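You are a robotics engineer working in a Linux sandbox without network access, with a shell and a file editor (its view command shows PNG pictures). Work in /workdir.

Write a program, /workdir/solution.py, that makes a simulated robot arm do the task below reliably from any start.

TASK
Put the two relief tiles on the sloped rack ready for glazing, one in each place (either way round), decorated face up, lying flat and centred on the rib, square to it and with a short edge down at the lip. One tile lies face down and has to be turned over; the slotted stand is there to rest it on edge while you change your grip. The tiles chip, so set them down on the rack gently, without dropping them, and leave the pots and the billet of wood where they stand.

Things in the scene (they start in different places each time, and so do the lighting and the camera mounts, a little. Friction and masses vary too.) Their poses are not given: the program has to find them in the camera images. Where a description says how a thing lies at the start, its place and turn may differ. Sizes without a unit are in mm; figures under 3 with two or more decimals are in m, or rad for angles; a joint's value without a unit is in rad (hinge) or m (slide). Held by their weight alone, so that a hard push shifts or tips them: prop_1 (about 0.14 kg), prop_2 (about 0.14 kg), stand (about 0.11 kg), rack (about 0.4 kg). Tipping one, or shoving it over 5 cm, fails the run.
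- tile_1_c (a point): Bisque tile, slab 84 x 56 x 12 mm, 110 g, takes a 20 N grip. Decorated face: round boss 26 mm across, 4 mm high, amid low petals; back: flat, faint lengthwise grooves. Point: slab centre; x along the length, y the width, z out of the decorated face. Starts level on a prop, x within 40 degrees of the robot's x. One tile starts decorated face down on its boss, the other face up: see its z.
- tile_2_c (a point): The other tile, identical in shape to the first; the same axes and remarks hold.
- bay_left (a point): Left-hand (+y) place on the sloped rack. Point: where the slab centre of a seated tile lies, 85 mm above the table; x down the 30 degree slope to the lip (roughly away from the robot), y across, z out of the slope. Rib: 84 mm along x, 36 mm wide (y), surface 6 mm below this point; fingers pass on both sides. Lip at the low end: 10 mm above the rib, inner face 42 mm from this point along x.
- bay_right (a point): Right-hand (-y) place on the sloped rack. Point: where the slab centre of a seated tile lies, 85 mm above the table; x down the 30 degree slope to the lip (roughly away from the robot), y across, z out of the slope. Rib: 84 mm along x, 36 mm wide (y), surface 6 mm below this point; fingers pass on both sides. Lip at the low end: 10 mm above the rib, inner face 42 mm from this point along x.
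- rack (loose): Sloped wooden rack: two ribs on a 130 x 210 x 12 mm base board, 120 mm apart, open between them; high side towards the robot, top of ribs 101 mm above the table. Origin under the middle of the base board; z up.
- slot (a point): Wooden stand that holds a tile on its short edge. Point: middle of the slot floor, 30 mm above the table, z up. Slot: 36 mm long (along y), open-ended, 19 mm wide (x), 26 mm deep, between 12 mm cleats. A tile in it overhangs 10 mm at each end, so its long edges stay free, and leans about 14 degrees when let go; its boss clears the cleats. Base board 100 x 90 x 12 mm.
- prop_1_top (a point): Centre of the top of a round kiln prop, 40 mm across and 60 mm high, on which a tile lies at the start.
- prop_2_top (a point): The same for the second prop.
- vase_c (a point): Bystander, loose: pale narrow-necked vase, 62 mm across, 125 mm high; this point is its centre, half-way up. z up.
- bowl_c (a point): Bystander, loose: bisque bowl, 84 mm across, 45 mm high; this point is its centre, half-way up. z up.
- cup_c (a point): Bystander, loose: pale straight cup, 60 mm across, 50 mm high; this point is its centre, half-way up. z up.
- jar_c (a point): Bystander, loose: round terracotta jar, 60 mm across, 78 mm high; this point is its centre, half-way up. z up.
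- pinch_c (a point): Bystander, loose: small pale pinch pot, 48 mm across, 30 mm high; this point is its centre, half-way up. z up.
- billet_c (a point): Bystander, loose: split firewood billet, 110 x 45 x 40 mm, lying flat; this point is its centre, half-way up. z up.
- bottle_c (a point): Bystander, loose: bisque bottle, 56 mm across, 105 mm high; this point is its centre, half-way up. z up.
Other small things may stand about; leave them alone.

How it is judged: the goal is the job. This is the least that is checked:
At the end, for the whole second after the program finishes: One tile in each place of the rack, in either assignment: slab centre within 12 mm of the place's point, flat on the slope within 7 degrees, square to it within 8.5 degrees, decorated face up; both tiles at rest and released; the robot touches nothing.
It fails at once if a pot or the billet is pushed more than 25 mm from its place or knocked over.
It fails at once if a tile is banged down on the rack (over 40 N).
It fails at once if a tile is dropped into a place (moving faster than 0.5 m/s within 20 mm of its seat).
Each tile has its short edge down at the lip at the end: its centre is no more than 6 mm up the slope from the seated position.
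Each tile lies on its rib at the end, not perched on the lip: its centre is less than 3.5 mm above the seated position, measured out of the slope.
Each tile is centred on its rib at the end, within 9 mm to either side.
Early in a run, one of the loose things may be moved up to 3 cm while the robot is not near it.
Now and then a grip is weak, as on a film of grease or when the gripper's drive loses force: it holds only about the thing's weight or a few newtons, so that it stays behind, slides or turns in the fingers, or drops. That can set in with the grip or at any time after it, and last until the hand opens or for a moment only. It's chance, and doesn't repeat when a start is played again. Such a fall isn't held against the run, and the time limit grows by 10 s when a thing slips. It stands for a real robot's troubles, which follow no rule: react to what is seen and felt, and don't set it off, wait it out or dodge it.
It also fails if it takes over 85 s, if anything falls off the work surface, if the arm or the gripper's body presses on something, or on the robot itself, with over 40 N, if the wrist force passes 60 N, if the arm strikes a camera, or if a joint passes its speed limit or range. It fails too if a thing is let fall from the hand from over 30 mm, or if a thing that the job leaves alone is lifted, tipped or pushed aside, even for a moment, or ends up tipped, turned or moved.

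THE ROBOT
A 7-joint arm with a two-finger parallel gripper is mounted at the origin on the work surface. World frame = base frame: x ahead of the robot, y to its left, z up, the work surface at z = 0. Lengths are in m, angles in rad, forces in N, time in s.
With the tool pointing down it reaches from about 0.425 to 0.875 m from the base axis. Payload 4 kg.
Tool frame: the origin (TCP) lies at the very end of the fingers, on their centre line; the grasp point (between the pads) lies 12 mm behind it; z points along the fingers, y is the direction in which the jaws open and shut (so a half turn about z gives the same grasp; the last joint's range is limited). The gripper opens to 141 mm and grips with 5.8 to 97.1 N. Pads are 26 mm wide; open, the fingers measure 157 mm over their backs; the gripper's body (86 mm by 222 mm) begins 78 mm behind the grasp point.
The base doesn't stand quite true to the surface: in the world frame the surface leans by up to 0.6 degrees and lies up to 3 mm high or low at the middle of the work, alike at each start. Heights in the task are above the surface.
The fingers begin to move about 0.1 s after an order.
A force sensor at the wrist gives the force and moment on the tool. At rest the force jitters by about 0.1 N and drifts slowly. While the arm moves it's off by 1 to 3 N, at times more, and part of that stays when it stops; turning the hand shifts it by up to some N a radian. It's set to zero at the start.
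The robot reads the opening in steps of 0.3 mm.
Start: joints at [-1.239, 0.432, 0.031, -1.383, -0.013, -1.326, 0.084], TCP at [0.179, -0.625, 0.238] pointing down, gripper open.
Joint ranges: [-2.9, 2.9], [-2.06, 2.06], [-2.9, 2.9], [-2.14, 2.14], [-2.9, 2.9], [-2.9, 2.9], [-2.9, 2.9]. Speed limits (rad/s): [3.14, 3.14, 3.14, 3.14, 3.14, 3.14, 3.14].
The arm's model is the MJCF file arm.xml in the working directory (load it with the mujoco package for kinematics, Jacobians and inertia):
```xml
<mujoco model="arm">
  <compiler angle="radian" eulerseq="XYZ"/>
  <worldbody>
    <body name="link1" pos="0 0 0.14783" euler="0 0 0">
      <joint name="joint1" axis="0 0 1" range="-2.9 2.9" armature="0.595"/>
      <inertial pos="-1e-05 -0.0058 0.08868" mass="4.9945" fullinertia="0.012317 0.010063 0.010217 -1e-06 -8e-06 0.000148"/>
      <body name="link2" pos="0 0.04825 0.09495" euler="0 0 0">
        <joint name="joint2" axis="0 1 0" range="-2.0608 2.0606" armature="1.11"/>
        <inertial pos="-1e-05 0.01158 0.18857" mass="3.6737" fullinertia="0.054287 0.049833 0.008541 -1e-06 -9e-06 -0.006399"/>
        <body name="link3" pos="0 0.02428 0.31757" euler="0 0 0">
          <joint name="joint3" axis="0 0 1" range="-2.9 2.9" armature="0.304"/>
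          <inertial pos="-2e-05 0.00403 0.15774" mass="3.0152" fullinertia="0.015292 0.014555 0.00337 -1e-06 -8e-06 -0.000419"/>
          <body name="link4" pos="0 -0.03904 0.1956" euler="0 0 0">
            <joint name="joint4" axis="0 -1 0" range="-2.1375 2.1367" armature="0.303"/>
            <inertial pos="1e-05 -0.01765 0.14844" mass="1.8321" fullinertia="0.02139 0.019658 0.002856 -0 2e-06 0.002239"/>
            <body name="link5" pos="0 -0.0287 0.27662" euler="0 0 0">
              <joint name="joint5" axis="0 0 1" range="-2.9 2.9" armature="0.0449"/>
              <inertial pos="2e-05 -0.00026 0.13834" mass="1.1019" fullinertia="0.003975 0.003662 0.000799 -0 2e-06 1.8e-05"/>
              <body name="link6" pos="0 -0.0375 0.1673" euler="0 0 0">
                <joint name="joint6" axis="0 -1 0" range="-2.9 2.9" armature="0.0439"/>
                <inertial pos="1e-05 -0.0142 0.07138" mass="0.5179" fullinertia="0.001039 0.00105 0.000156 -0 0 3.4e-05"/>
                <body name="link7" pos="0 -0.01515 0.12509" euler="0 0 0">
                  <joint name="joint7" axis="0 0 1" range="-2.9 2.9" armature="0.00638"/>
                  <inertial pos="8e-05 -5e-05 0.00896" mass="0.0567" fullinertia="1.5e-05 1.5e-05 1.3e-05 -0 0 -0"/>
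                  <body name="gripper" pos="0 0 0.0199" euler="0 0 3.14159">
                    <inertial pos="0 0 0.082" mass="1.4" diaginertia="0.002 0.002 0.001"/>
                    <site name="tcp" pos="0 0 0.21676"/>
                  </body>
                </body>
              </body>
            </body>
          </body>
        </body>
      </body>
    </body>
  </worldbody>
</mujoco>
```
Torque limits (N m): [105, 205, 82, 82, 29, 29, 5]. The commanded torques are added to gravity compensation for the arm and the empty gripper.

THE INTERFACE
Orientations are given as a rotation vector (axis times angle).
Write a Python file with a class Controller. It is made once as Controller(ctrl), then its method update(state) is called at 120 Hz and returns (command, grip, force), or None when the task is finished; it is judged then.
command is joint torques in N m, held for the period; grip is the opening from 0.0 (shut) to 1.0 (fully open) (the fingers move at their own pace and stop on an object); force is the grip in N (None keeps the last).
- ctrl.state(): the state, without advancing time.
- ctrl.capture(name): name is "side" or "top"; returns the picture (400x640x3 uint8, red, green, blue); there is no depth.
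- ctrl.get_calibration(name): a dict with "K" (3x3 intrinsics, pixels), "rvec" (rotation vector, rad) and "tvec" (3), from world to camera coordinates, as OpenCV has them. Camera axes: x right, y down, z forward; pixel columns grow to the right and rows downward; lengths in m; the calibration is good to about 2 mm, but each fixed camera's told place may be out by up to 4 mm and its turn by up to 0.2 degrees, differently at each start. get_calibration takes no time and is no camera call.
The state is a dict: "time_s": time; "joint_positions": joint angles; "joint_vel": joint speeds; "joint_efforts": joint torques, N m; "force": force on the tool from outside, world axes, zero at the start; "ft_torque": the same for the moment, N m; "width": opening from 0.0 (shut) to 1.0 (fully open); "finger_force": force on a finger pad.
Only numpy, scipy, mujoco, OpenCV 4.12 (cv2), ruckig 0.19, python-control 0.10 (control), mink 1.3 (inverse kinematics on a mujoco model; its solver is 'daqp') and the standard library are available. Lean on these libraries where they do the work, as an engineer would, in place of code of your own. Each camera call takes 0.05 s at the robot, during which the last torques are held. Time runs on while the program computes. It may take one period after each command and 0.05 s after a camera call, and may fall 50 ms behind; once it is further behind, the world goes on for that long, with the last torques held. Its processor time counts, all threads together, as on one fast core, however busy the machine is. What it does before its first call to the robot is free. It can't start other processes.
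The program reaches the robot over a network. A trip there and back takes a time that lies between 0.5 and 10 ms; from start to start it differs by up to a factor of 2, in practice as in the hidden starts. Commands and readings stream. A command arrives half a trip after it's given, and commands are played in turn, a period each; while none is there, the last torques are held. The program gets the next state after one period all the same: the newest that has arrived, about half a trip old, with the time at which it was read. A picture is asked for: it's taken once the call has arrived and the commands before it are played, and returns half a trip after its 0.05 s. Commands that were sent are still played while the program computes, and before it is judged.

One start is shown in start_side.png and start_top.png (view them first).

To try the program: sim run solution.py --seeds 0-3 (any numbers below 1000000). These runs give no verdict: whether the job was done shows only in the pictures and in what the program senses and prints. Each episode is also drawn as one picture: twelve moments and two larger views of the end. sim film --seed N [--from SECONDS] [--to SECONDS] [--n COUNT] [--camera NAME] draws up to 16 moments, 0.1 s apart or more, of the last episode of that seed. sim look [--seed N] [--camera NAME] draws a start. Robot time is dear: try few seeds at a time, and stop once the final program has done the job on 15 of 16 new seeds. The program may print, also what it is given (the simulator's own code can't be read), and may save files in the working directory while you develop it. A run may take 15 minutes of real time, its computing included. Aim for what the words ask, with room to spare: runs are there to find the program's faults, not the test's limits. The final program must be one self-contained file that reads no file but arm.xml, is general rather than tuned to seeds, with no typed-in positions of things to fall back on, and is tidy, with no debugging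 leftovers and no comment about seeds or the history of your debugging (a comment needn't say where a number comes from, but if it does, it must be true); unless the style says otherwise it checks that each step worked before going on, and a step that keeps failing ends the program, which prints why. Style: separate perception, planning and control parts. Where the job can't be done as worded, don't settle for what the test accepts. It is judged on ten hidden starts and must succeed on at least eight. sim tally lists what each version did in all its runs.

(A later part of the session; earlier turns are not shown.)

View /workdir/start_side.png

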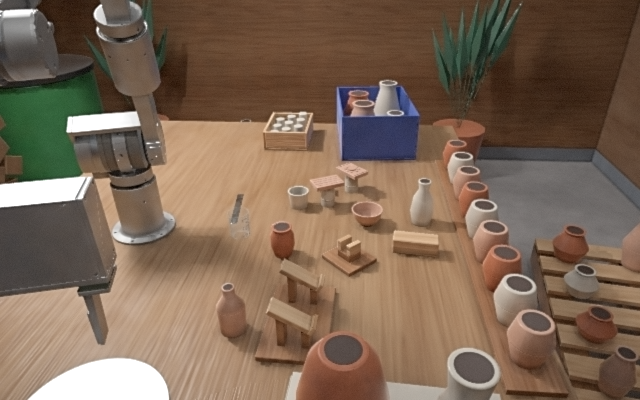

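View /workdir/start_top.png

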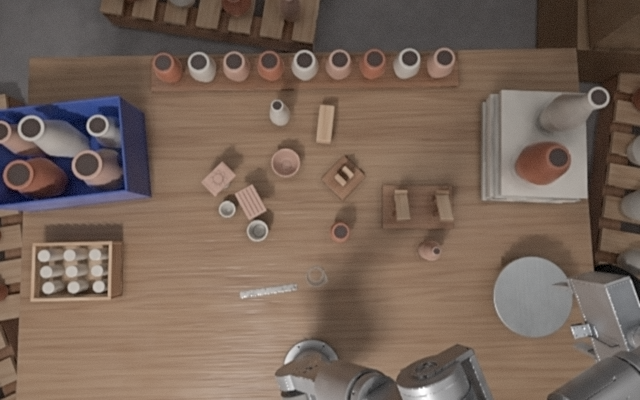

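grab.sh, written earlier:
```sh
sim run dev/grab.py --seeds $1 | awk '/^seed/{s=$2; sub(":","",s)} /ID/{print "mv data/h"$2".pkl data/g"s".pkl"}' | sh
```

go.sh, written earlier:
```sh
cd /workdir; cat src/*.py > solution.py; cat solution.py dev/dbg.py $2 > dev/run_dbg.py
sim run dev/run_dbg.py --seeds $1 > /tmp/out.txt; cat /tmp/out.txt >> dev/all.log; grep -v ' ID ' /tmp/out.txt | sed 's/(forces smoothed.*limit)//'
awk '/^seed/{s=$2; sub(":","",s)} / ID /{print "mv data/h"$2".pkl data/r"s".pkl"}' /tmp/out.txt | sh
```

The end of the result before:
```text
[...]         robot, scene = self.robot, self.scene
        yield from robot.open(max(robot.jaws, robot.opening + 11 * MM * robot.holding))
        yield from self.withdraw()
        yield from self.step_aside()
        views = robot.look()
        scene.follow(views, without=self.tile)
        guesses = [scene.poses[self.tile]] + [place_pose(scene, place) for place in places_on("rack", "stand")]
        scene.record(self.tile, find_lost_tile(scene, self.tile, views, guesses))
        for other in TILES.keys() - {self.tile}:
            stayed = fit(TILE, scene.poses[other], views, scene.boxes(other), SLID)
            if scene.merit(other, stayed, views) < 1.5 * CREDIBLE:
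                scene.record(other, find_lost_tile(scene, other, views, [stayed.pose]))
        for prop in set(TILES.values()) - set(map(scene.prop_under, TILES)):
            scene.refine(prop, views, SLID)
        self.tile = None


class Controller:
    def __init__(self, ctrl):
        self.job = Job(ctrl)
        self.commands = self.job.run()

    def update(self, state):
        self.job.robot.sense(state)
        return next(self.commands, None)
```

```bash
cd /workdir; PYTHONPATH=dev python - <<'E'
from ed import *
span(C,"        self.poses, self.scores, self.seen = {}","    def record",'''        self.poses, self.scores, self.seen = {}, {}, {}
        self.find_furniture(views)
        for name, yaws in (("rack", np.arange(-45, 46, 3) * DEG), ("stand", HALF_TURN)):
            guesses = search(SHAPES[name], views[0], 0, yaws)
            self.record(name, best_of(fit(SHAPES[name], pose, views, self.boxes()) for pose in guesses))
        self.find_tiles(views)
        self.find_bystanders(views)
        self.tile_tints = [np.median(np.vstack([self.tints(tile, self.poses[tile], view) for tile in TILES]), axis=0)
                           for view in views]
        feet = np.array([self.poses[name][:3, 3] for name in ("rack", "stand", *TILES.values(), *BYSTANDERS)])
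        a, b, c = np.linalg.lstsq(np.c_[feet[:, :2], np.ones(len(feet))], feet[:, 2], rcond=None)[0]
        self.table = shift(z=c) @ turn(b, -a)

''')
sub(C,"    def find_bystanders",'''    def find_furniture(self, views):
        for name, shape in FURNITURE.items():
            yaws, count = ([0.0], 16) if isinstance(shape, RoundShape) else (np.arange(-15, 16, 1.5) * DEG, 3)
            guesses = search(shape, views[0], 0, yaws, BENCH_AREA, count)
            found = best_of(fit(shape, pose, views, blurs=(3, 1)) for pose in guesses)
            if found.score > 2 * RECOGNISED:
                self.poses[name] = found.pose

    def find_tiles(self, views):
        """The two tiles, and the props that they lie on."""
        guesses = search(TILE, views[0], PROP.height + (TILE_THICKNESS + BOSS_HEIGHT) / 2, HALF_TURN, count=8)
        fits = [fit(TILE, pose, views) for pose in guesses]
        for tile, prop in TILES.items():
            found = best_of(fits)
            fits = [f for f in fits if distance(f.pose, found.pose) > TILE_WIDTH]
            self.record(tile, found._replace(pose=with_true_face(found.pose, views[0])))
            rise = PROP.height + TILE_THICKNESS / 2 + BOSS_HEIGHT * (self.poses[tile][2, 2] < 0)
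            self.poses[prop] = shift(*found.pose[:3, 3] - rise * UP)

    def find_bystanders''')
sub(C,"Fit(None, 0, 0)))","Fit(None, 0, 0)), least=RECOGNISED / 2)")
sub(C,"        red, green, blue = np.linalg.solve(self.COLOUR_AXES, self.sample(self.colour, self.camera.project(points)[None])[0].T)","        colours = self.sample(self.colour, self.camera.project(points)[None])[0]\n        red, green, blue = np.linalg.solve(self.COLOUR_AXES, colours.T)")
sub(C,"for bay in BAYS if distance","for bay in BAYS\n                    if distance")
sub(C,"0.8)) for pose in guesses if distance","0.8))\n            for pose in guesses if distance")
sub(C,"from views that the arm does not block.\"\"\"","from views that the arm does not block.\n\n    A tile that has hardly moved keeps its known face; otherwise the face is read from a picture.\n    \"\"\"")
sub(D,"self.data.mocap_quat[index], self.data.mocap_pos[index] = np.split(mink.SE3.from_matrix(pose).wxyz_xyz, [4])","self.data.mocap_quat[index], self.data.mocap_pos[index] = quaternion(pose), pose[:3, 3]")
sub(D,"np.split(mink.SE3.from_matrix(load).wxyz_xyz, [4])","quaternion(load), load[:3, 3]")
sub(A,"def distance(","def quaternion(pose):\n    return mink.SO3.from_matrix(pose[:3, :3]).wxyz\n\n\ndef distance(")
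sub(D,"* down) @ turn(z=quarter * np.pi / 2) @ turn(x=np.pi * down)\n              for","* down)\n              @ turn(z=quarter * np.pi / 2) @ turn(x=np.pi * down) for")
sub(D,"        table = [corners(box((0, 1000), (-800, 800), (-50, -7)))]  # Sunk a little: Planner.grips keeps the fingers off it.","        # The table is sunk a little, as Planner.grips keeps the fingers off it.\n        table = [corners(box((0, 1000), (-800, 800), (-50, -7)))]")
sub(D,"        if self.failed_picks or all(self.chains.get(bay, self.NO_CHAIN).cost > 4.5 * self.TRANSFER_COST for bay in bays):","        awkward = all(self.chains.get(bay, self.NO_CHAIN).cost > 4.5 * self.TRANSFER_COST for bay in bays)\n        if awkward or self.failed_picks:")
sub(B,"SLOT_FLOOR, SLOT_DEPTH, SLOT_WIDTH = 30 * MM, 26 * MM, 19 * MM","SLOT_FLOOR, SLOT_DEPTH = 30 * MM, 26 * MM")
sub(C,"WORK_AREA = ((0.20,","WORK_AREA = ((0.17,")
E
cat src/*.py > solution.py; OMP_NUM_THREADS=1 python dev/d4.py 29 33 | cut -c1-200; sim run solution.py --seeds 100-107 | sed 's/(forces smoothed.*limit)//' | tee dev/final.log
```

```text
29 0.58 [array([0.619, 0.659]), array([ 0.56 , -0.619])]
seed 100: ran (52.43 s, 2.08 s of it while the program computed)
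  peaks : {'wrist_N': 7.45, 'joint_speed': 0.49}
  printed:
    5.1 s: rack moved
    9.5 s: the grip on tile 1 is weak
    38.8 s: the grip on tile 2 is weak
    50.9 s: tile 1 is seated: 1.6 mm up the slope, 1.4 mm off centre, 1.8 degrees off square
    50.9 s: tile 2 is seated: -0.0 mm up the slope, 0.9 mm off centre, 0.0 degrees off square
seed 101: ran (49.41 s, 2.36 s of it while the program computed)
  peaks : {'wrist_N': 4.16, 'joint_speed': 0.74}
  printed:
    5.3 s: rack moved
    47.9 s: tile 1 is seated: 3.2 mm up the slope, 0.2 mm off centre, 1.1 degrees off square
    47.9 s: tile 2 is seated: 2.2 mm up the slope, 0.0 mm off centre, 0.7 degrees off square
seed 102: ran (21.74 s, 3.17 s of it while the program computed)
  peaks : {'wrist_N': 3.73, 'joint_speed': 0.74}
  printed:
    5.3 s: rack moved
    Giving up: no grip that is in reach and clear of the other things gets tile 1 onto the rack.
seed 103: ran (62.75 s, 3.45 s of it while the program computed)
  peaks : {'wrist_N': 3.52, 'joint_speed': 0.47}
  printed:
    5.2 s: rack moved
    46.2 s: the last check does not show tile 1 seated
    61.2 s: tile 1 is seated: 0.1 mm up the slope, 0.0 mm off centre, 1.5 degrees off square
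    61.2 s: tile 2 is seated: -0.2 mm up the slope, 0.4 mm off centre, 1.3 degrees off square
seed 104: ran (20.72 s, 3.49 s of it while the program computed)
  peaks : {'wrist_N': 3.49, 'joint_speed': 0.51}
  printed:
    5.2 s: rack moved
    Giving up: no grip that is in reach and clear of the other things gets tile 2 onto the rack.
seed 105: ran (49.12 s, 2.38 s of it while the program computed)
  peaks : {'wrist_N': 3.48, 'joint_speed': 0.74}
  printed:
    5.0 s: rack moved
    47.6 s: tile 1 is seated: 1.1 mm up the slope, 0.2 mm off centre, 0.0 degrees off square
    47.6 s: tile 2 is seated: 1.8 mm up the slope, 1.7 mm off centre, 0.2 degrees off square
seed 106: stopped at 85.00 s: out of time (85.0 s, 4.15 s of it while the program computed)
  peaks : {'wrist_N': 6.48, 'joint_speed': 0.75}
  printed:
    5.2 s: rack moved
    38.0 s: tile 1 has shifted in the fingers
    49.5 s: tile 1 has shifted in the fingers
    59.9 s: tile 1 has shifted in the fingers
    69.9 s: tile 1 has shifted in the fingers
    79.9 s: tile 1 has shifted in the fingers
seed 107: ran (57.76 s, 3.42 s of it while the program computed)
  peaks : {'wrist_N': 7.61, 'joint_speed': 0.75}
  printed:
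    5.1 s: rack moved
    18.5 s: tile 2 does not look seated
    27.8 s: the grip on tile 1 is weak
    56.2 s: tile 1 is seated: -1.7 mm up the slope, 1.5 mm off centre, 0.6 degrees off square
    56.2 s: tile 2 is seated: -2.2 mm up the slope, 1.4 mm off centre, 0.1 degrees off square
seed 100 drawn, picture: /workdir/pics/film_76_100.png
seed 101 drawn, picture: /workdir/pics/film_76_101.png
seed 102 drawn, picture: /workdir/pics/film_76_102.png
seed 103 drawn, picture: /workdir/pics/film_76_103.png
seed 104 drawn, picture: /workdir/pics/film_76_104.png
seed 105 drawn, picture: /workdir/pics/film_76_105.png
seed 106 drawn, picture: /workdir/pics/film_76_106.png
seed 107 drawn, picture: /workdir/pics/film_76_107.png
8 run
Traceback (most recent call last):
  File "/workdir/dev/d4.py", line 15, in <module>
    r={b.seat:c for b,c in Planner(arm,col,sc,k,arm.SEEDS[0]).plan(places_on("rack")).items()}
                           ~~~~~~~^^^^^^^^^^^^^^^^^^^^^^^^^^^
TypeError: Planner.__init__() missing 1 required positional argument: 'failed_picks'
```

```bash
cd /workdir; cat src/a_head.py src/d_plan.py; cat dev/final.log | tail -80
```

```bash
cd /workdir; cat src/f_task.py; cat dev/d4.py dev/grab.sh dev/go.sh
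```

```bash
cd /workdir; cat src/c_perc.py
```

```bash
cd /workdir; cat src/b_shapes.py src/e_ctrl.py dev/dbg.py
```

```text
"""Put two relief tiles face up on the sloped rack, turning one over in the slotted stand.

Shapes      what the things look like
Perception  finds them by fitting the shapes' edges to both cameras' pictures
Planning    chooses grips and paths that are in reach and clear of everything
Control     joint servo, and the moves built on it
Task        the steps of the job and their checks

Poses are 4x4 matrices in the world frame. Steps that take time are generators that
yield one command per control period.
"""
import itertools
from collections import deque, namedtuple

import cv2
import mink
import mujoco
import numpy as np
import ruckig
from scipy.interpolate import CubicSpline
from scipy.optimize import linear_sum_assignment
from scipy.spatial.transform import Rotation

cv2.setNumThreads(1)

MM = 1e-3
DEG = np.pi / 180
PERIOD = 1 / 120
UP = np.array([0.0, 0.0, 1.0])


class StepFailed(Exception):
    """A step did not work; the message says why."""


def shift(x=0.0, y=0.0, z=0.0):
    pose = np.eye(4)
    pose[:3, 3] = x, y, z
    return pose


def turn(x=0.0, y=0.0, z=0.0):
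    """The pose turned by the rotation vector (x, y, z)."""
    pose = np.eye(4)
    pose[:3, :3] = cv2.Rodrigues(np.array([x, y, z], float))[0]
    return pose


def inverse(pose):
    return np.linalg.inv(pose)


def apply(pose, points):
    return points @ pose[:3, :3].T + pose[:3, 3]


def rotation_vector(pose):
    return Rotation.from_matrix(pose[:3, :3]).as_rotvec()


def quaternion(pose):
    return mink.SO3.from_matrix(pose[:3, :3]).wxyz


def distance(a, b):
    return np.linalg.norm(a[:3, 3] - b[:3, 3])


def unit(vectors):
    return vectors / (np.linalg.norm(vectors, axis=-1, keepdims=True) + 1e-12)


# ======================================================================================
# Planning
# ======================================================================================

class Arm:
    """Forward and inverse kinematics."""

    LIMITS = np.array([2.7, 1.9, 2.7, 2.10, 2.7, 2.45, 2.8])
    SEEDS = np.array([[0.0, 0.5, 0.0, -1.5, 0.0, -1.14, 0.0], [0.9, 0.9, -1.0, -2.0, 1.2, -0.9, 0.0]])
    SHOULDER, WRIST_TO_TOOL, WRIST_REACH = 0.243 * UP, 0.362, (0.36, 0.96)

    def __init__(self):
        self.model = mujoco.MjModel.from_xml_path("arm.xml")
        self.model.jnt_range[:] = np.c_[-self.LIMITS, self.LIMITS]
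        self.model.jnt_range[3, 1] = -0.3
        self.configuration = mink.Configuration(self.model)
        self.task = mink.FrameTask("tcp", "site", position_cost=1.0, orientation_cost=0.4, lm_damping=0.3)
        self.limits = {spare: [mink.ConfigurationLimit(self.model, min_distance_from_limits=0.04 * spare)]
                       for spare in (False, True)}

    def tool_pose(self, q):
        self.configuration.update(q)
        return self.configuration.get_transform_frame_to_world("tcp", "site").as_matrix()

    def boxes(self, q, opening):
        boxes = placed(HAND.boxes + grown(HAND_FITTINGS + finger_boxes(opening + 3 * MM), 1.5 * MM), self.tool_pose(q))
        for link, outline in LINKS.items():
            boxes += placed(outline, self.configuration.get_transform_frame_to_world(link, "body").as_matrix())
        return boxes

    def postures(self, tool):
        """Joint angles for a tool pose. Swinging the elbow out lets the wrist come closer to the base."""
        wrist = apply(tool, -self.WRIST_TO_TOOL * UP)
        if not self.WRIST_REACH[0] < np.linalg.norm(wrist - self.SHOULDER) < self.WRIST_REACH[1]:
            return
        for seed in self.SEEDS.copy():
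            seed[0] += np.arctan2(wrist[1], wrist[0])
            twist = inverse(self.tool_pose(seed)) @ tool
            seed[6] = np.clip(np.arctan2(twist[1, 0] - twist[0, 1], twist[0, 0] + twist[1, 1]), -2.6, 2.6)
            q = self.solve(tool, seed, spare=True)
            if q is not None:
                yield q

    def solve(self, tool, seed, spare=False):
        """Joint angles near the seed for a tool pose, or None; spare leaves room for later corrections."""
        self.configuration.update(seed)
        self.task.set_target(mink.SE3.from_matrix(tool))
        for _ in range(50):
            if np.linalg.norm(self.task.compute_error(self.configuration)) < 1e-4:
                return self.configuration.q
            step = mink.solve_ik(self.configuration, [self.task], 1.0, "daqp", 1e-5, limits=self.limits[spare])
            self.configuration.integrate_inplace(step, min(1.0, 0.3 / (abs(step).max() + 1e-9)))
        return None

    def line(self, q, goal):
        """Joint waypoints that take the tool straight to a pose, or None."""
        start = self.tool_pose(q)
        swing, path = rotation_vector(inverse(start) @ goal), [q]
        for share in (1 / 3, 2 / 3, 1.0):
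            q = self.solve(shift(*share * (goal - start)[:3, 3]) @ start @ turn(*share * swing), q)
            if q is None or abs(q - path[-1]).max() > 0.3:
                return None
            path.append(q)
        return np.array(path)


# Low things outside the work area are not looked for, so the space there counts as filled.
KEEP_OUT = ([corners(box((830, 1000), (-800, 800), (0, 110)))]
            + [corners(box((0, 830), (side * 530, side * 800), (0, 110))) for side in (1, -1)]
            + RoundShape([(0, 310), (70, 310)], 0).hulls)


class Collisions:
    """Distances between the robot and the scene, from convex outlines of both."""

    RANGE = 50 * MM
    # The outlines of the arm and the gripper's body are less sure than the fingers', so their gaps count less.
    ROUGH_SHARE = 0.45

    def __init__(self):
        spec = mujoco.MjSpec.from_file("arm.xml")

        def add(body, hulls, hits=0, hit_by=0):
            for hull in hulls:
                mesh = spec.add_mesh(name=f"hull {len(spec.meshes)}", uservert=hull.ravel())
                body.add_geom(type=mujoco.mjtGeom.mjGEOM_MESH, meshname=mesh.name,
                              contype=hits, conaffinity=hit_by, margin=self.RANGE * bool(hits))

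        scene, shoulder = 1, 2
        for link, outline in LINKS.items():
            if link in ("link1", "link2"):
                add(spec.body(link), map(corners, outline), hit_by=shoulder)
            else:
                add(spec.body(link), map(corners, outline), hits=scene)
        parts = {"hand": HAND.boxes + HAND_FITTINGS,
                 "left finger": finger_boxes(0)[:3], "right finger": finger_boxes(0)[3:], "load": TILE.boxes}
        for name, outline in parts.items():
            body = spec.body("gripper").add_body(pos=spec.site("tcp").pos).add_body(name=name)
            add(body, map(corners, outline), hits=scene | shoulder)
        add(spec.worldbody, KEEP_OUT, hit_by=scene)
        # The table is sunk a little, as Planner.grips keeps the fingers off it.
        table = [corners(box((0, 1000), (-800, 800), (-50, -7)))]
        for name, hulls in {"table": table, **{name: shape.hulls for name, shape in SHAPES.items()}}.items():
            add(spec.worldbody.add_body(name=name, mocap=True), hulls, hit_by=scene)
        self.model = spec.compile()
        self.model.opt.disableflags |= mujoco.mjtDisableBit.mjDSBL_MULTICCD
        self.model.body_sameframe[:] = 0
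        self.data = mujoco.MjData(self.model)
        self.exact = np.isin(self.model.geom_bodyid, [self.model.body(name).id for name in parts if name != "hand"])
        self.loaded = self.model.geom_bodyid == self.model.body("load").id

    def arrange(self, scene, without=None, load=None):
        """Lay out the scene, less one thing; load is the pose of a held tile in the tool frame."""
        self.data.mocap_pos[:] = -10 * UP
        for name, pose in {"table": scene.table, **scene.poses}.items():
            if name != without:
                index = self.model.body(name).mocapid[0]
                self.data.mocap_quat[index], self.data.mocap_pos[index] = quaternion(pose), pose[:3, 3]
        self.model.geom_contype[self.loaded] = load is not None
        if load is not None:
            body = self.model.body("load")
            body.quat, body.pos = quaternion(load), load[:3, 3]

    def gaps(self, path, opening):
        """The least gap at each of the joint waypoints."""
        self.model.body("left finger").pos[1] = opening / 2
        self.model.body("right finger").pos[1] = -opening / 2
        gaps = []
        for q in path:
            self.data.qpos[:] = q
            mujoco.mj_kinematics(self.model, self.data)
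            mujoco.mj_collision(self.model, self.data)
            share = np.where(self.exact[self.data.contact.geom].any(axis=1), 1, self.ROUGH_SHARE)
            gaps.append((self.data.contact.dist * share).min(initial=self.RANGE * self.ROUGH_SHARE))
        return np.array(gaps)

    def free_path(self, start, goal, opening):
        """The lowest arch from start to goal that keeps well away from everything, or else the roomiest."""
        options = []
        for lift in (0, 0.06, 0.12, 0.2, 0.3, 0.45):
            path = arch(start, goal, lift)
            gaps = self.gaps(path, opening)
            wanted = np.minimum(*(0.9 * gaps[end] + 0.06 * abs(path - path[end]).max(axis=1) for end in (0, -1)))
            spare = (gaps - np.minimum(wanted, 22 * MM)).min()
            if spare >= 0:
                return path
            if gaps.min() > min(5 * MM, gaps[0] - MM, 0.7 * gaps[-1]):
                options.append((spare, path))
        if not options:
            raise StepFailed("there is no free path")
        return max(options, key=lambda option: option[0])[1]


def arch(start, goal, lift):
    """Joint waypoints from start to goal, with the shoulder raised on the way."""
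    s = np.linspace(0, 1, 41)[:, None]
    progress = s if lift == 0 else s * s * (3 - 2 * s)
    return start + (goal - start) * progress - np.eye(7)[1] * lift * 4 * s * (1 - s)


# A place for a tile: the thing that bears it, and which of that thing's seats.
Place = namedtuple("Place", "thing seat")
PROP_SEATS = [shift(z=PROP.height + TILE_THICKNESS / 2 + BOSS_HEIGHT * down)
              @ turn(z=quarter * np.pi / 2) @ turn(x=np.pi * down) for down in (0, 1) for quarter in range(4)]
SLOT_SEATS = [shift(z=SLOT_FLOOR + TILE_LENGTH / 2) @ turn(z=facing) @ turn(y=np.pi / 2) for facing in (0, np.pi)]
SEATS = {"rack": BAYS, "stand": SLOT_SEATS, **dict.fromkeys(TILES.values(), PROP_SEATS)}


def places_on(*things):
    return [Place(thing, seat) for thing in things for seat in range(len(SEATS[thing]))]


def place_pose(scene, place):
    return scene.poses[place.thing] @ SEATS[place.thing][place.seat]


def tilt(tool):
    return np.arccos(np.clip(-tool[2, 2], -1, 1))


def alike(tool, other):
    """Whether two tool poses put the fingers in much the same places."""
    return distance(tool, other) < 15 * MM and abs(tool[:3, :3].T @ other[:3, :3]).diagonal().min() > 0.95


def gripped_width(grip):
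    return TILE_WIDTH if abs(grip[1, 1]) > 0.5 else TILE_LENGTH


def above(tool):
    """The pose to which the tool withdraws: upwards, but without moving sideways against the tile."""
    direction = unit(UP - tool[2, 1] * tool[:3, 1])
    return shift(*direction * (85 * MM + max(0, 50 * MM - tool[2, 3]))) @ tool


# path: joint waypoints straight up from where the tile rests; opening: of the jaws on that path.
Visit = namedtuple("Visit", "path opening cost")
# grip: the tool's pose in the tile's frame, once that frame is turned by relabel (a half turn or none).
Transfer = namedtuple("Transfer", "relabel grip pick place put")
Chain = namedtuple("Chain", "cost transfers")


class Planner:
    """Finds the cheapest chain of transfers that gets a tile face up into each bay.

    The tile goes there directly if it can, else by way of the stand, where it may be turned
    about once more. A tile that lies awkwardly is first put on a free prop.
    """

    ANGLES = np.arange(0, 181, 7.5) * DEG
    RELABELS = (np.eye(4), turn(z=np.pi))
    STEEPEST = 69 * DEG
    JAW_ROOMS = (22 * MM, 11 * MM)
    TRANSFER_COST = 10.0
    NO_CHAIN = Chain(np.inf, [])

    def __init__(self, arm, collisions, scene, tile, q, failed_picks):
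        """The arm starts at q; failed_picks are tool poses at which gripping has not worked."""
        self.arm, self.collisions, self.scene, self.tile = arm, collisions, scene, tile
        self.q, self.failed_picks = q, failed_picks
        self.visits, self.chains = {}, {}
        taken = [scene.prop_under(other) for other in TILES if other != tile]
        self.props = places_on(*(prop for prop in TILES.values() if prop not in taken))
        collisions.arrange(scene, tile)

    def plan(self, bays):
        """The chain to each of the bays."""
        start, rest = Chain(0, []), self.scene.poses[self.tile]
        self.to_rack(start, rest, bays)
        awkward = all(self.chains.get(bay, self.NO_CHAIN).cost > 4.5 * self.TRANSFER_COST for bay in bays)
        if awkward or self.failed_picks:
            self.extend(start, rest, self.props, any_grip=True)
            for place in sorted(set(self.props) & set(self.chains), key=lambda place: self.chains[place].cost)[:4]:
                self.to_rack(self.chains[place], place_pose(self.scene, place), bays)
        return {bay: self.chains.get(bay, self.NO_CHAIN) for bay in bays}

    def nearest_put(self, grip, bays):
        """The shortest way to set down a tile that is in the hand, or None."""
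        options = []
        for relabel, place in itertools.product(self.RELABELS, bays + places_on("stand") + self.props):
            if gripped_width(grip) == TILE_WIDTH or place in self.props:
                if put := self.visit(place_pose(self.scene, place) @ relabel @ grip, gripped_width(grip)):
                    options.append(Transfer(relabel, relabel @ grip, None, place, put))
        return min(options, key=lambda t: np.linalg.norm(t.put.path[-1] - self.q) + 0.1 * t.put.cost, default=None)

    def to_rack(self, before, rest, bays):
        slots = places_on("stand")
        self.extend(before, rest, bays + slots)
        for places, slot in itertools.product((slots, bays), slots):
            if slot in self.chains:
                self.extend(self.chains[slot], place_pose(self.scene, slot), places)

    def grips(self, tile, any_grip):
        """(grip, cost) pairs for a resting tile: across its width at the middle, unless any grip will do.

        The angle is 0 from the decorated face, 90 degrees from the -x end and 180 from the back.
        """
        holds = [(0, 0)] + any_grip * [(0, 22 * MM), (0, -22 * MM), (np.pi / 2, 0)]
        tips = np.array(list(itertools.product((-13, 13), (-45, 45), [0]))) * MM
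        for (crosswise, along), angle in itertools.product(holds, self.ANGLES[::1 + any_grip]):
            grip = turn(z=crosswise) @ shift(x=along) @ turn(y=np.pi - angle) @ shift(z=PAD_DEPTH)
            if tilt(tile @ grip) > self.STEEPEST:
                continue
            least = 2.5 * MM - apply(inverse(self.scene.table) @ tile @ grip, tips)[:, 2].min()
            upwards = unit(tile[2, :3] - (tile[2, :3] @ grip[:3, 1]) * grip[:3, 1])
            deepest = PAD_DEPTH * np.cos(tilt(tile @ grip)) + 13 * MM * abs((tile @ grip)[2, 0])
            for rise, spin in itertools.product({max(least, r * MM) for r in (0, 6, 10)}, (0, np.pi)):
                if rise < deepest + MM:
                    yield shift(*upwards * rise) @ grip @ turn(z=spin), (0.4 * rise + 0.1 * abs(along)) / MM

    def extend(self, before, rest, places, any_grip=False):
        """Add a transfer from rest to the chain before, and keep the cheapest chain to each place."""
        q = before.transfers[-1].put.path[-1] if before.transfers else self.q
        options = []
        for relabel in self.RELABELS:
            for (grip, cost), place in itertools.product(self.grips(rest @ relabel, any_grip), places):
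                tools = rest @ relabel @ grip, place_pose(self.scene, place) @ grip
                if tilt(tools[1]) < self.STEEPEST:
                    cost += self.TRANSFER_COST + sum((tilt(tool) / (45 * DEG)) ** 3 for tool in tools)
                    cost += 6 * sum(alike(tools[0], failed) for failed in self.failed_picks)
                    options.append((before.cost + cost, relabel, grip, place, tools))
        for cost, relabel, grip, place, tools in sorted(options, key=lambda option: option[0]):
            best, width = self.chains.get(place, self.NO_CHAIN).cost, gripped_width(grip)
            if cost < best - 0.5 and (pick := self.visit(tools[0], width)) and (put := self.visit(tools[1], width)):
                travel = abs(pick.path[-1] - q).max() + 2 * abs(put.path[-1] - pick.path[-1]).max()
                cost += pick.cost + put.cost + 0.3 * travel
                if cost < best:
                    self.chains[place] = Chain(cost, before.transfers + [Transfer(relabel, grip, pick, place, put)])

    def visit(self, tool, width):
        """How to come down to a tool pose, or None if it is out of reach or obstructed."""
        key = (width, *np.round(tool, 5).ravel())
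        if key not in self.visits:
            paths = (self.arm.line(q, above(tool)) for q in self.arm.postures(tool))
            self.visits[key] = next((self.rate(path, width) for path in paths if path is not None), None)
        return self.visits[key]

    def rate(self, path, width):
        options = []
        for rank, room in enumerate(self.JAW_ROOMS):
            gap = self.collisions.gaps([*path, (path[0] + path[1]) / 2], width + room).min()
            if gap > 1.5 * MM:
                twisted = 0.5 * path[0, 2] ** 2 + 0.3 * path[0, 4] ** 2
                options.append(Visit(path, width + room, twisted + 1.5 * rank + max(0, 9 - gap / MM) ** 2 / 5))
            if gap > 9 * MM:
                break
        return min(options, key=lambda visit: visit.cost, default=None)


seed 100: ran (52.43 s, 2.08 s of it while the program computed)
  peaks : {'wrist_N': 7.45, 'joint_speed': 0.49}
  printed:
    5.1 s: rack moved
    9.5 s: the grip on tile 1 is weak
    38.8 s: the grip on tile 2 is weak
    50.9 s: tile 1 is seated: 1.6 mm up the slope, 1.4 mm off centre, 1.8 degrees off square
    50.9 s: tile 2 is seated: -0.0 mm up the slope, 0.9 mm off centre, 0.0 degrees off square
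seed 101: ran (49.41 s, 2.36 s of it while the program computed)
  peaks : {'wrist_N': 4.16, 'joint_speed': 0.74}
  printed:
    5.3 s: rack moved
    47.9 s: tile 1 is seated: 3.2 mm up the slope, 0.2 mm off centre, 1.1 degrees off square
    47.9 s: tile 2 is seated: 2.2 mm up the slope, 0.0 mm off centre, 0.7 degrees off square
seed 102: ran (21.74 s, 3.17 s of it while the program computed)
  peaks : {'wrist_N': 3.73, 'joint_speed': 0.74}
  printed:
    5.3 s: rack moved
    Giving up: no grip that is in reach and clear of the other things gets tile 1 onto the rack.
seed 103: ran (62.75 s, 3.45 s of it while the program computed)
  peaks : {'wrist_N': 3.52, 'joint_speed': 0.47}
  printed:
    5.2 s: rack moved
    46.2 s: the last check does not show tile 1 seated
    61.2 s: tile 1 is seated: 0.1 mm up the slope, 0.0 mm off centre, 1.5 degrees off square
    61.2 s: tile 2 is seated: -0.2 mm up the slope, 0.4 mm off centre, 1.3 degrees off square
seed 104: ran (20.72 s, 3.49 s of it while the program computed)
  peaks : {'wrist_N': 3.49, 'joint_speed': 0.51}
  printed:
    5.2 s: rack moved
    Giving up: no grip that is in reach and clear of the other things gets tile 2 onto the rack.
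seed 105: ran (49.12 s, 2.38 s of it while the program computed)
  peaks : {'wrist_N': 3.48, 'joint_speed': 0.74}
  printed:
    5.0 s: rack moved
    47.6 s: tile 1 is seated: 1.1 mm up the slope, 0.2 mm off centre, 0.0 degrees off square
    47.6 s: tile 2 is seated: 1.8 mm up the slope, 1.7 mm off centre, 0.2 degrees off square
seed 106: stopped at 85.00 s: out of time (85.0 s, 4.15 s of it while the program computed)
  peaks : {'wrist_N': 6.48, 'joint_speed': 0.75}
  printed:
    5.2 s: rack moved
    38.0 s: tile 1 has shifted in the fingers
    49.5 s: tile 1 has shifted in the fingers
    59.9 s: tile 1 has shifted in the fingers
    69.9 s: tile 1 has shifted in the fingers
    79.9 s: tile 1 has shifted in the fingers
seed 107: ran (57.76 s, 3.42 s of it while the program computed)
  peaks : {'wrist_N': 7.61, 'joint_speed': 0.75}
  printed:
    5.1 s: rack moved
    18.5 s: tile 2 does not look seated
    27.8 s: the grip on tile 1 is weak
    56.2 s: tile 1 is seated: -1.7 mm up the slope, 1.5 mm off centre, 0.6 degrees off square
    56.2 s: tile 2 is seated: -2.2 mm up the slope, 1.4 mm off centre, 0.1 degrees off square
seed 100 drawn, picture: /workdir/pics/film_76_100.png
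seed 101 drawn, picture: /workdir/pics/film_76_101.png
seed 102 drawn, picture: /workdir/pics/film_76_102.png
seed 103 drawn, picture: /workdir/pics/film_76_103.png
seed 104 drawn, picture: /workdir/pics/film_76_104.png
seed 105 drawn, picture: /workdir/pics/film_76_105.png
seed 106 drawn, picture: /workdir/pics/film_76_106.png
seed 107 drawn, picture: /workdir/pics/film_76_107.png
8 run
```

```text
# ======================================================================================
# Task
# ======================================================================================

class GiveUp(Exception):
    """The job cannot be finished; the message says why."""


class Job:
    """The steps of the job, each followed by its check."""

    # Tool poses, high above the work, in which both cameras see the gripper well.
    SHOWING_POSES = [shift(0.56, -0.28, 0.19) @ turn(z=0.1) @ turn(x=np.pi),
                     shift(0.56, 0.18, 0.19) @ turn(z=0.7) @ turn(x=np.pi)]
    MOST_FAILURES, MOST_STEPS, GRIP_TRIES = 6, 20, 3
    SLOT_SEARCH = np.array([0, 5, -5, 10, -10]) * MM
    LAST_CHECK_TIME = 80.0

    def __init__(self, ctrl):
        self.arm, self.collisions = Arm(), Collisions()
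        self.robot = Robot(ctrl, self.arm)
        self.parked = self.robot.q.copy()
        self.scene = None
        self.tile = None  # The tile that has been touched and not yet seen at rest again.
        self.grip = None  # The tool's pose in that tile's frame.
        self.failed_picks = []

    def run(self):
        try:
            yield from self.survey()
            yield from self.rack_tiles()
            self.report_seats()
        except (StepFailed, GiveUp) as failure:
            print(f"Giving up: {failure}.")
        yield from self.robot.hold(0.1)

    def survey(self):
        """Picture the scene while the arm is out of the way, correct the cameras, and find everything."""
        robot = self.robot
        yield from robot.hold(0)
        shots = [(robot.look(), robot.tool)]
        for pose in self.SHOWING_POSES:
            yield from robot.travel(arch(robot.q, next(self.arm.postures(pose)), 0))
            yield from robot.hold(0.3)
            shots.append((robot.look(), robot.tool))
        correct_cameras(shots)
        self.scene = Scene(shots[0][0])
        yield from robot.hold(0)
        yield from self.notice_changes()

    def notice_changes(self):
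        """Return whether anything has moved; if the arm hides much of it, step aside for a better look."""
        moved = self.scene.follow(self.robot.look())
        if moved:
            self.report(f"{', '.join(moved)} moved")
        if any(self.scene.seen[name] < 0.7 for name in moved if name not in BYSTANDERS):
            yield from self.step_aside()
            self.scene.follow(self.robot.look())
        return bool(moved)

    def report(self, message):
        print(f"{self.robot.state['time_s']:.1f} s: {message}")

    def report_seats(self):
        for tile in TILES:
            seat = inverse(place_pose(self.scene, self.bay_of(tile))) @ self.scene.poses[tile]
            self.report(f"{tile} is seated: {-seat[0, 3] / MM:.1f} mm up the slope, {abs(seat[1, 3]) / MM:.1f} mm "
                        f"off centre, {abs(np.arcsin(seat[1, 0])) / DEG:.1f} degrees off square")

    def rack_tiles(self):
        failures = 0
        for _ in range(self.MOST_STEPS):
            try:
                if self.tile and self.robot.carrying and self.robot.holding:
                    yield from self.set_down_nearby()
                elif self.tile:
                    yield from self.find_tile_again()
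                elif self.waiting_tiles():
                    yield from self.carry_out(*self.next_transfer())
                else:
                    return (yield from self.check_rack())
            except StepFailed as failure:
                failures += 1
                if failures > self.MOST_FAILURES:
                    raise GiveUp(f"too many steps have failed; the last time, {failure}") from None
                self.report(failure)
        raise GiveUp("the job is taking too many steps")

    def bay_of(self, tile):
        """The bay in which a tile is properly seated, or None."""
        for bay in places_on("rack"):
            seat = inverse(place_pose(self.scene, bay)) @ self.scene.poses[tile]
            if ((abs(seat[:3, 3]) < np.array([4.5, 6.5, 3]) * MM).all()
                    and min(seat[2, 2], abs(seat[0, 0])) > np.cos(5.5 * DEG)):
                return bay
        return None

    def waiting_tiles(self):
        return [tile for tile in TILES if self.bay_of(tile) is None]

    def free_bays(self):
        taken = [self.bay_of(tile) for tile in TILES if tile != self.tile]
        return [bay for bay in places_on("rack") if bay not in taken]

    def planner(self, tile):
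        return Planner(self.arm, self.collisions, self.scene, tile, self.robot.q, self.failed_picks)

    def next_transfer(self):
        """Share out the free bays at the least cost, and start with the tile that is quickest done."""
        tiles, bays = self.waiting_tiles(), self.free_bays()
        plans = {tile: self.planner(tile).plan(bays) for tile in tiles}
        sharings = [{tile: plans[tile][bay] for tile, bay in zip(tiles, order)}
                    for order in itertools.permutations(bays)]
        chains = min(sharings, key=lambda sharing: sum(min(chain.cost, 100) for chain in sharing.values()))
        tile = min(tiles, key=lambda name: chains[name].cost)
        if not chains[tile].transfers:
            raise GiveUp(f"no grip that is in reach and clear of the other things gets {tile} onto the rack")
        return tile, chains[tile].transfers[0]

    def carry_out(self, tile, transfer):
        self.robot.jaws = transfer.pick.opening
        yield from self.travel(transfer.pick.path[-1])
        if not (yield from self.notice_changes()):
            yield from self.pick(tile, transfer)
            yield from self.put(transfer)

    def travel(self, goal):
        robot = self.robot
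        self.collisions.arrange(self.scene, self.tile, inverse(self.grip) if robot.carrying else None)
        path = self.collisions.free_path(robot.q, goal, robot.opening if robot.carrying else robot.jaws)
        yield from robot.travel(path)

    def step_aside(self):
        """Go back to where the arm started, which leaves both cameras a clear view."""
        yield from self.travel(np.r_[self.parked[:6], self.robot.q[6]])

    def withdraw(self):
        tool = self.arm.tool_pose(self.robot.q)
        if tool[2, 3] < 0.125:
            yield from self.robot.move_straight(above(tool))

    def pick(self, tile, transfer):
        """Grip the tile and lift it; while the grip feels weak, leave it where it was and grip again."""
        robot = self.robot
        self.tile = tile
        tool = self.scene.poses[tile] @ transfer.relabel @ transfer.grip
        self.failed_picks.append(tool)
        if (yield from robot.feel_towards(tool, settle=0.3)):
            raise StepFailed(f"the fingers met something on the way down to {tile}")
        for _ in range(self.GRIP_TRIES):
            self.grip = transfer.grip
            yield from robot.close(gripped_width(self.grip))
            if abs(robot.opening - gripped_width(self.grip)) > 3 * MM:
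                raise StepFailed(f"the jaws did not close squarely on {tile}")
            self.failed_picks.clear()
            if robot.holding_firmly:
                robot.carrying = True
                if not (yield from robot.move_straight(above(tool), until=lambda: not robot.holding_firmly)):
                    return self.check_grip(robot.look())
                self.check_grip(robot.look())
                yield from robot.touch(tool, pace=2)
                if not robot.holding or distance(robot.tool, tool) > 8 * MM:
                    raise StepFailed(f"{tile} slid in a weak grip")
            self.report(f"the grip on {tile} is weak")
            yield from robot.open(transfer.pick.opening)
            yield from robot.move_straight(tool)
        raise StepFailed(f"the grip on {tile} stays weak")

    def check_grip(self, views):
        """See that the tile is still in the hand as it was gripped."""
        if not self.robot.holding:
            raise StepFailed(f"{self.tile} has slipped out of the fingers")
        tool = self.robot.tool
        found, slip = find_held_tile(self.scene, self.tile, views, tool @ inverse(self.grip), tool)
        self.grip = inverse(found.pose) @ tool
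        self.scene.poses[self.tile] = found.pose
        if slip > 9 * MM:
            raise StepFailed(f"{self.tile} has shifted in the fingers")

    def put(self, transfer):
        robot, scene, place = self.robot, self.scene, transfer.place
        yield from self.travel(transfer.put.path[-1])
        views = robot.look()
        self.check_grip(views)
        if moved := scene.follow(views, without=self.tile):
            raise StepFailed(f"{', '.join(moved)} moved")
        if place.thing == "stand":
            scene.refine("stand", views, NUDGED)
        lower = self.lower_into_bay if place.thing == "rack" else self.lower_straight
        yield from lower(place)
        scene.poses[self.tile] = robot.tool @ inverse(self.grip)
        yield from robot.open(transfer.put.opening)
        yield from self.withdraw()
        self.check_placed(place)

    def lower_straight(self, place):
        """Lower the tile into the slot or onto a prop. If it lands on a cleat, feel for the slot to either side."""
        robot, seat = self.robot, place_pose(self.scene, place)
        for sideways in self.SLOT_SEARCH if place.thing == "stand" else [0]:
            grip = shift(z=sideways) @ self.grip
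            tool = seat @ grip
            if not ((yield from robot.feel_towards(shift(z=SLOT_DEPTH + 8 * MM) @ tool, settle=0.3))
                    or (yield from robot.touch(shift(z=6 * MM) @ tool, pace=2))):
                yield from robot.touch(shift(z=-4 * MM) @ tool)
            if robot.tool[2, 3] - tool[2, 3] < 12 * MM:
                self.grip = grip
                return
            yield from robot.move_straight(shift(z=5 * MM) @ robot.tool, settle=0)
        raise StepFailed(f"{self.tile} met something on the way down to the {place.thing}")

    def lower_into_bay(self, place):
        """Touch the rib a little way up the slope, then slide down to the lip."""
        robot, seat = self.robot, place_pose(self.scene, place)
        if not (yield from robot.feel_towards(seat @ shift(-6 * MM, 0, 8 * MM) @ self.grip, 0.07, settle=0.25)):
            yield from robot.touch(seat @ shift(-2 * MM, 0, -4 * MM) @ self.grip)
        height = (inverse(seat) @ robot.tool @ inverse(self.grip))[2, 3]
        if height > 5 * MM:
            raise StepFailed(f"{self.tile} met something above its rib")
        yield from robot.touch(seat @ shift(1 * MM, 0, height + 0.3 * MM) @ self.grip)

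    def check_placed(self, place):
        scene, tile = self.scene, self.tile
        views, blockers = self.robot.look(), scene.boxes(tile)
        if place.thing == "rack":
            found = find_tile_in_bay(place_pose(scene, place), scene.poses[tile], views, blockers)
        elif place.thing == "stand":
            found = find_tile_in_slot(scene, tile, views, place_pose(scene, place))
        else:
            found = fit(TILE, place_pose(scene, place), views, blockers, SLID, (3, 1.5, 0.8))
        if scene.merit(tile, found, views) < CREDIBLE:
            raise StepFailed(f"{tile} is not seen where it was let go")
        scene.record(tile, found, least=0)
        if place.thing == "rack" and self.bay_of(tile) is None:
            raise StepFailed(f"{tile} does not look seated")
        self.tile = None

    def check_rack(self):
        """If there is time, see once more, with the arm out of the way, that both tiles are seated face up."""
        if self.robot.state["time_s"] > self.LAST_CHECK_TIME:
            return
        yield from self.step_aside()
        views, scene = self.robot.look(), self.scene
        bays = {tile: self.bay_of(tile) for tile in TILES}
        scene.refine("rack", views, NUDGED)
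        for tile, bay in bays.items():
            found = find_tile_in_bay(place_pose(scene, bay), scene.poses[tile], views, scene.boxes(tile))
            scene.poses[tile] = with_true_face(found.pose, views[0])
            if scene.merit(tile, found, views) < CREDIBLE or self.bay_of(tile) is None:
                self.tile = tile
                raise StepFailed(f"the last check does not show {tile} seated")

    def set_down_nearby(self):
        """After trouble with the tile still in the hand, put it in the nearest place that its grip allows."""
        yield from self.withdraw()
        transfer = self.planner(self.tile).nearest_put(self.grip, self.free_bays())
        if transfer is None:
            raise GiveUp(f"there is nowhere to set {self.tile} down as it is now held")
        self.grip = transfer.grip
        yield from self.put(transfer)

    def find_tile_again(self):
        """Get the empty hand out of the cameras' way, and search for the tile and whatever it has struck."""
        robot, scene = self.robot, self.scene
        yield from robot.open(max(robot.jaws, robot.opening + 11 * MM * robot.holding))
        yield from self.withdraw()
        yield from self.step_aside()
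        views = robot.look()
        scene.follow(views, without=self.tile)
        guesses = [scene.poses[self.tile]] + [place_pose(scene, place) for place in places_on("rack", "stand")]
        scene.record(self.tile, find_lost_tile(scene, self.tile, views, guesses))
        for other in TILES.keys() - {self.tile}:
            stayed = fit(TILE, scene.poses[other], views, scene.boxes(other), SLID)
            if scene.merit(other, stayed, views) < 1.5 * CREDIBLE:
                scene.record(other, find_lost_tile(scene, other, views, [stayed.pose]))
        for prop in set(TILES.values()) - set(map(scene.prop_under, TILES)):
            scene.refine(prop, views, SLID)
        self.tile = None


class Controller:
    def __init__(self, ctrl):
        self.job = Job(ctrl)
        self.commands = self.job.run()

    def update(self, state):
        self.job.robot.sense(state)
        return next(self.commands, None)
from common import *
arm=Arm();col=Collisions();ims=[]
def th(q):
    T=arm.tool_pose(q);return round(np.sign(T[:2,2]@T[:2,3])*np.arccos(-T[2,2])/DEG)
for s in range(*map(int,sys.argv[1:])):
    vs=load(s);t=time.time()
    try: sc=Scene(vs)
    except StepFailed as e: print(s,e);continue
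    t1=time.time();print(s,round(min(sc.scores.values()),2),[sc.poses[k][:2,3] for k in FURNITURE if k in sc.poses],end="")
    im=vs[0].im[:,:,::-1].astype(np.uint8).copy()
    for n,p in sc.poses.items():
        if n in sc.scores: cv2.putText(im,n[:3] if n not in TILES else 'UD'[int(p[2,2]<0)],tuple(vs[0].camera.project(p[:3,3]+UP*.03).astype(int).tolist()),0,.35,(0,255,0))
    ims.append(im[80:300,140:490])
    for k in TILES:
        r={b.seat:c for b,c in Planner(arm,col,sc,k,arm.SEEDS[0]).plan(places_on("rack")).items()}
        if sc.poses[k][2,2]>0: print('    up',{b:round(float(c),0) for b,(c,_) in r.items()},end='');continue
        for b,(c,tr) in r.items(): print('    ',b,round(float(c),0),[(th(x.pick.path[0]),th(x.put.path[0])) for x in tr],np.array([v.path[0][6] for x in tr for v in(x.pick,x.put)]).round(1),end='')
    print('  t',round(t1-t,1),round(time.time()-t1,1))
cv2.imwrite('pics/z1.png',grid(ims,6))
sim run dev/grab.py --seeds $1 | awk '/^seed/{s=$2; sub(":","",s)} /ID/{print "mv data/h"$2".pkl data/g"s".pkl"}' | sh
cd /workdir; cat src/*.py > solution.py; cat solution.py dev/dbg.py $2 > dev/run_dbg.py
sim run dev/run_dbg.py --seeds $1 > /tmp/out.txt; cat /tmp/out.txt >> dev/all.log; grep -v ' ID ' /tmp/out.txt | sed 's/(forces smoothed.*limit)//'
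awk '/^seed/{s=$2; sub(":","",s)} / ID /{print "mv data/h"$2".pkl data/r"s".pkl"}' /tmp/out.txt | sh
```

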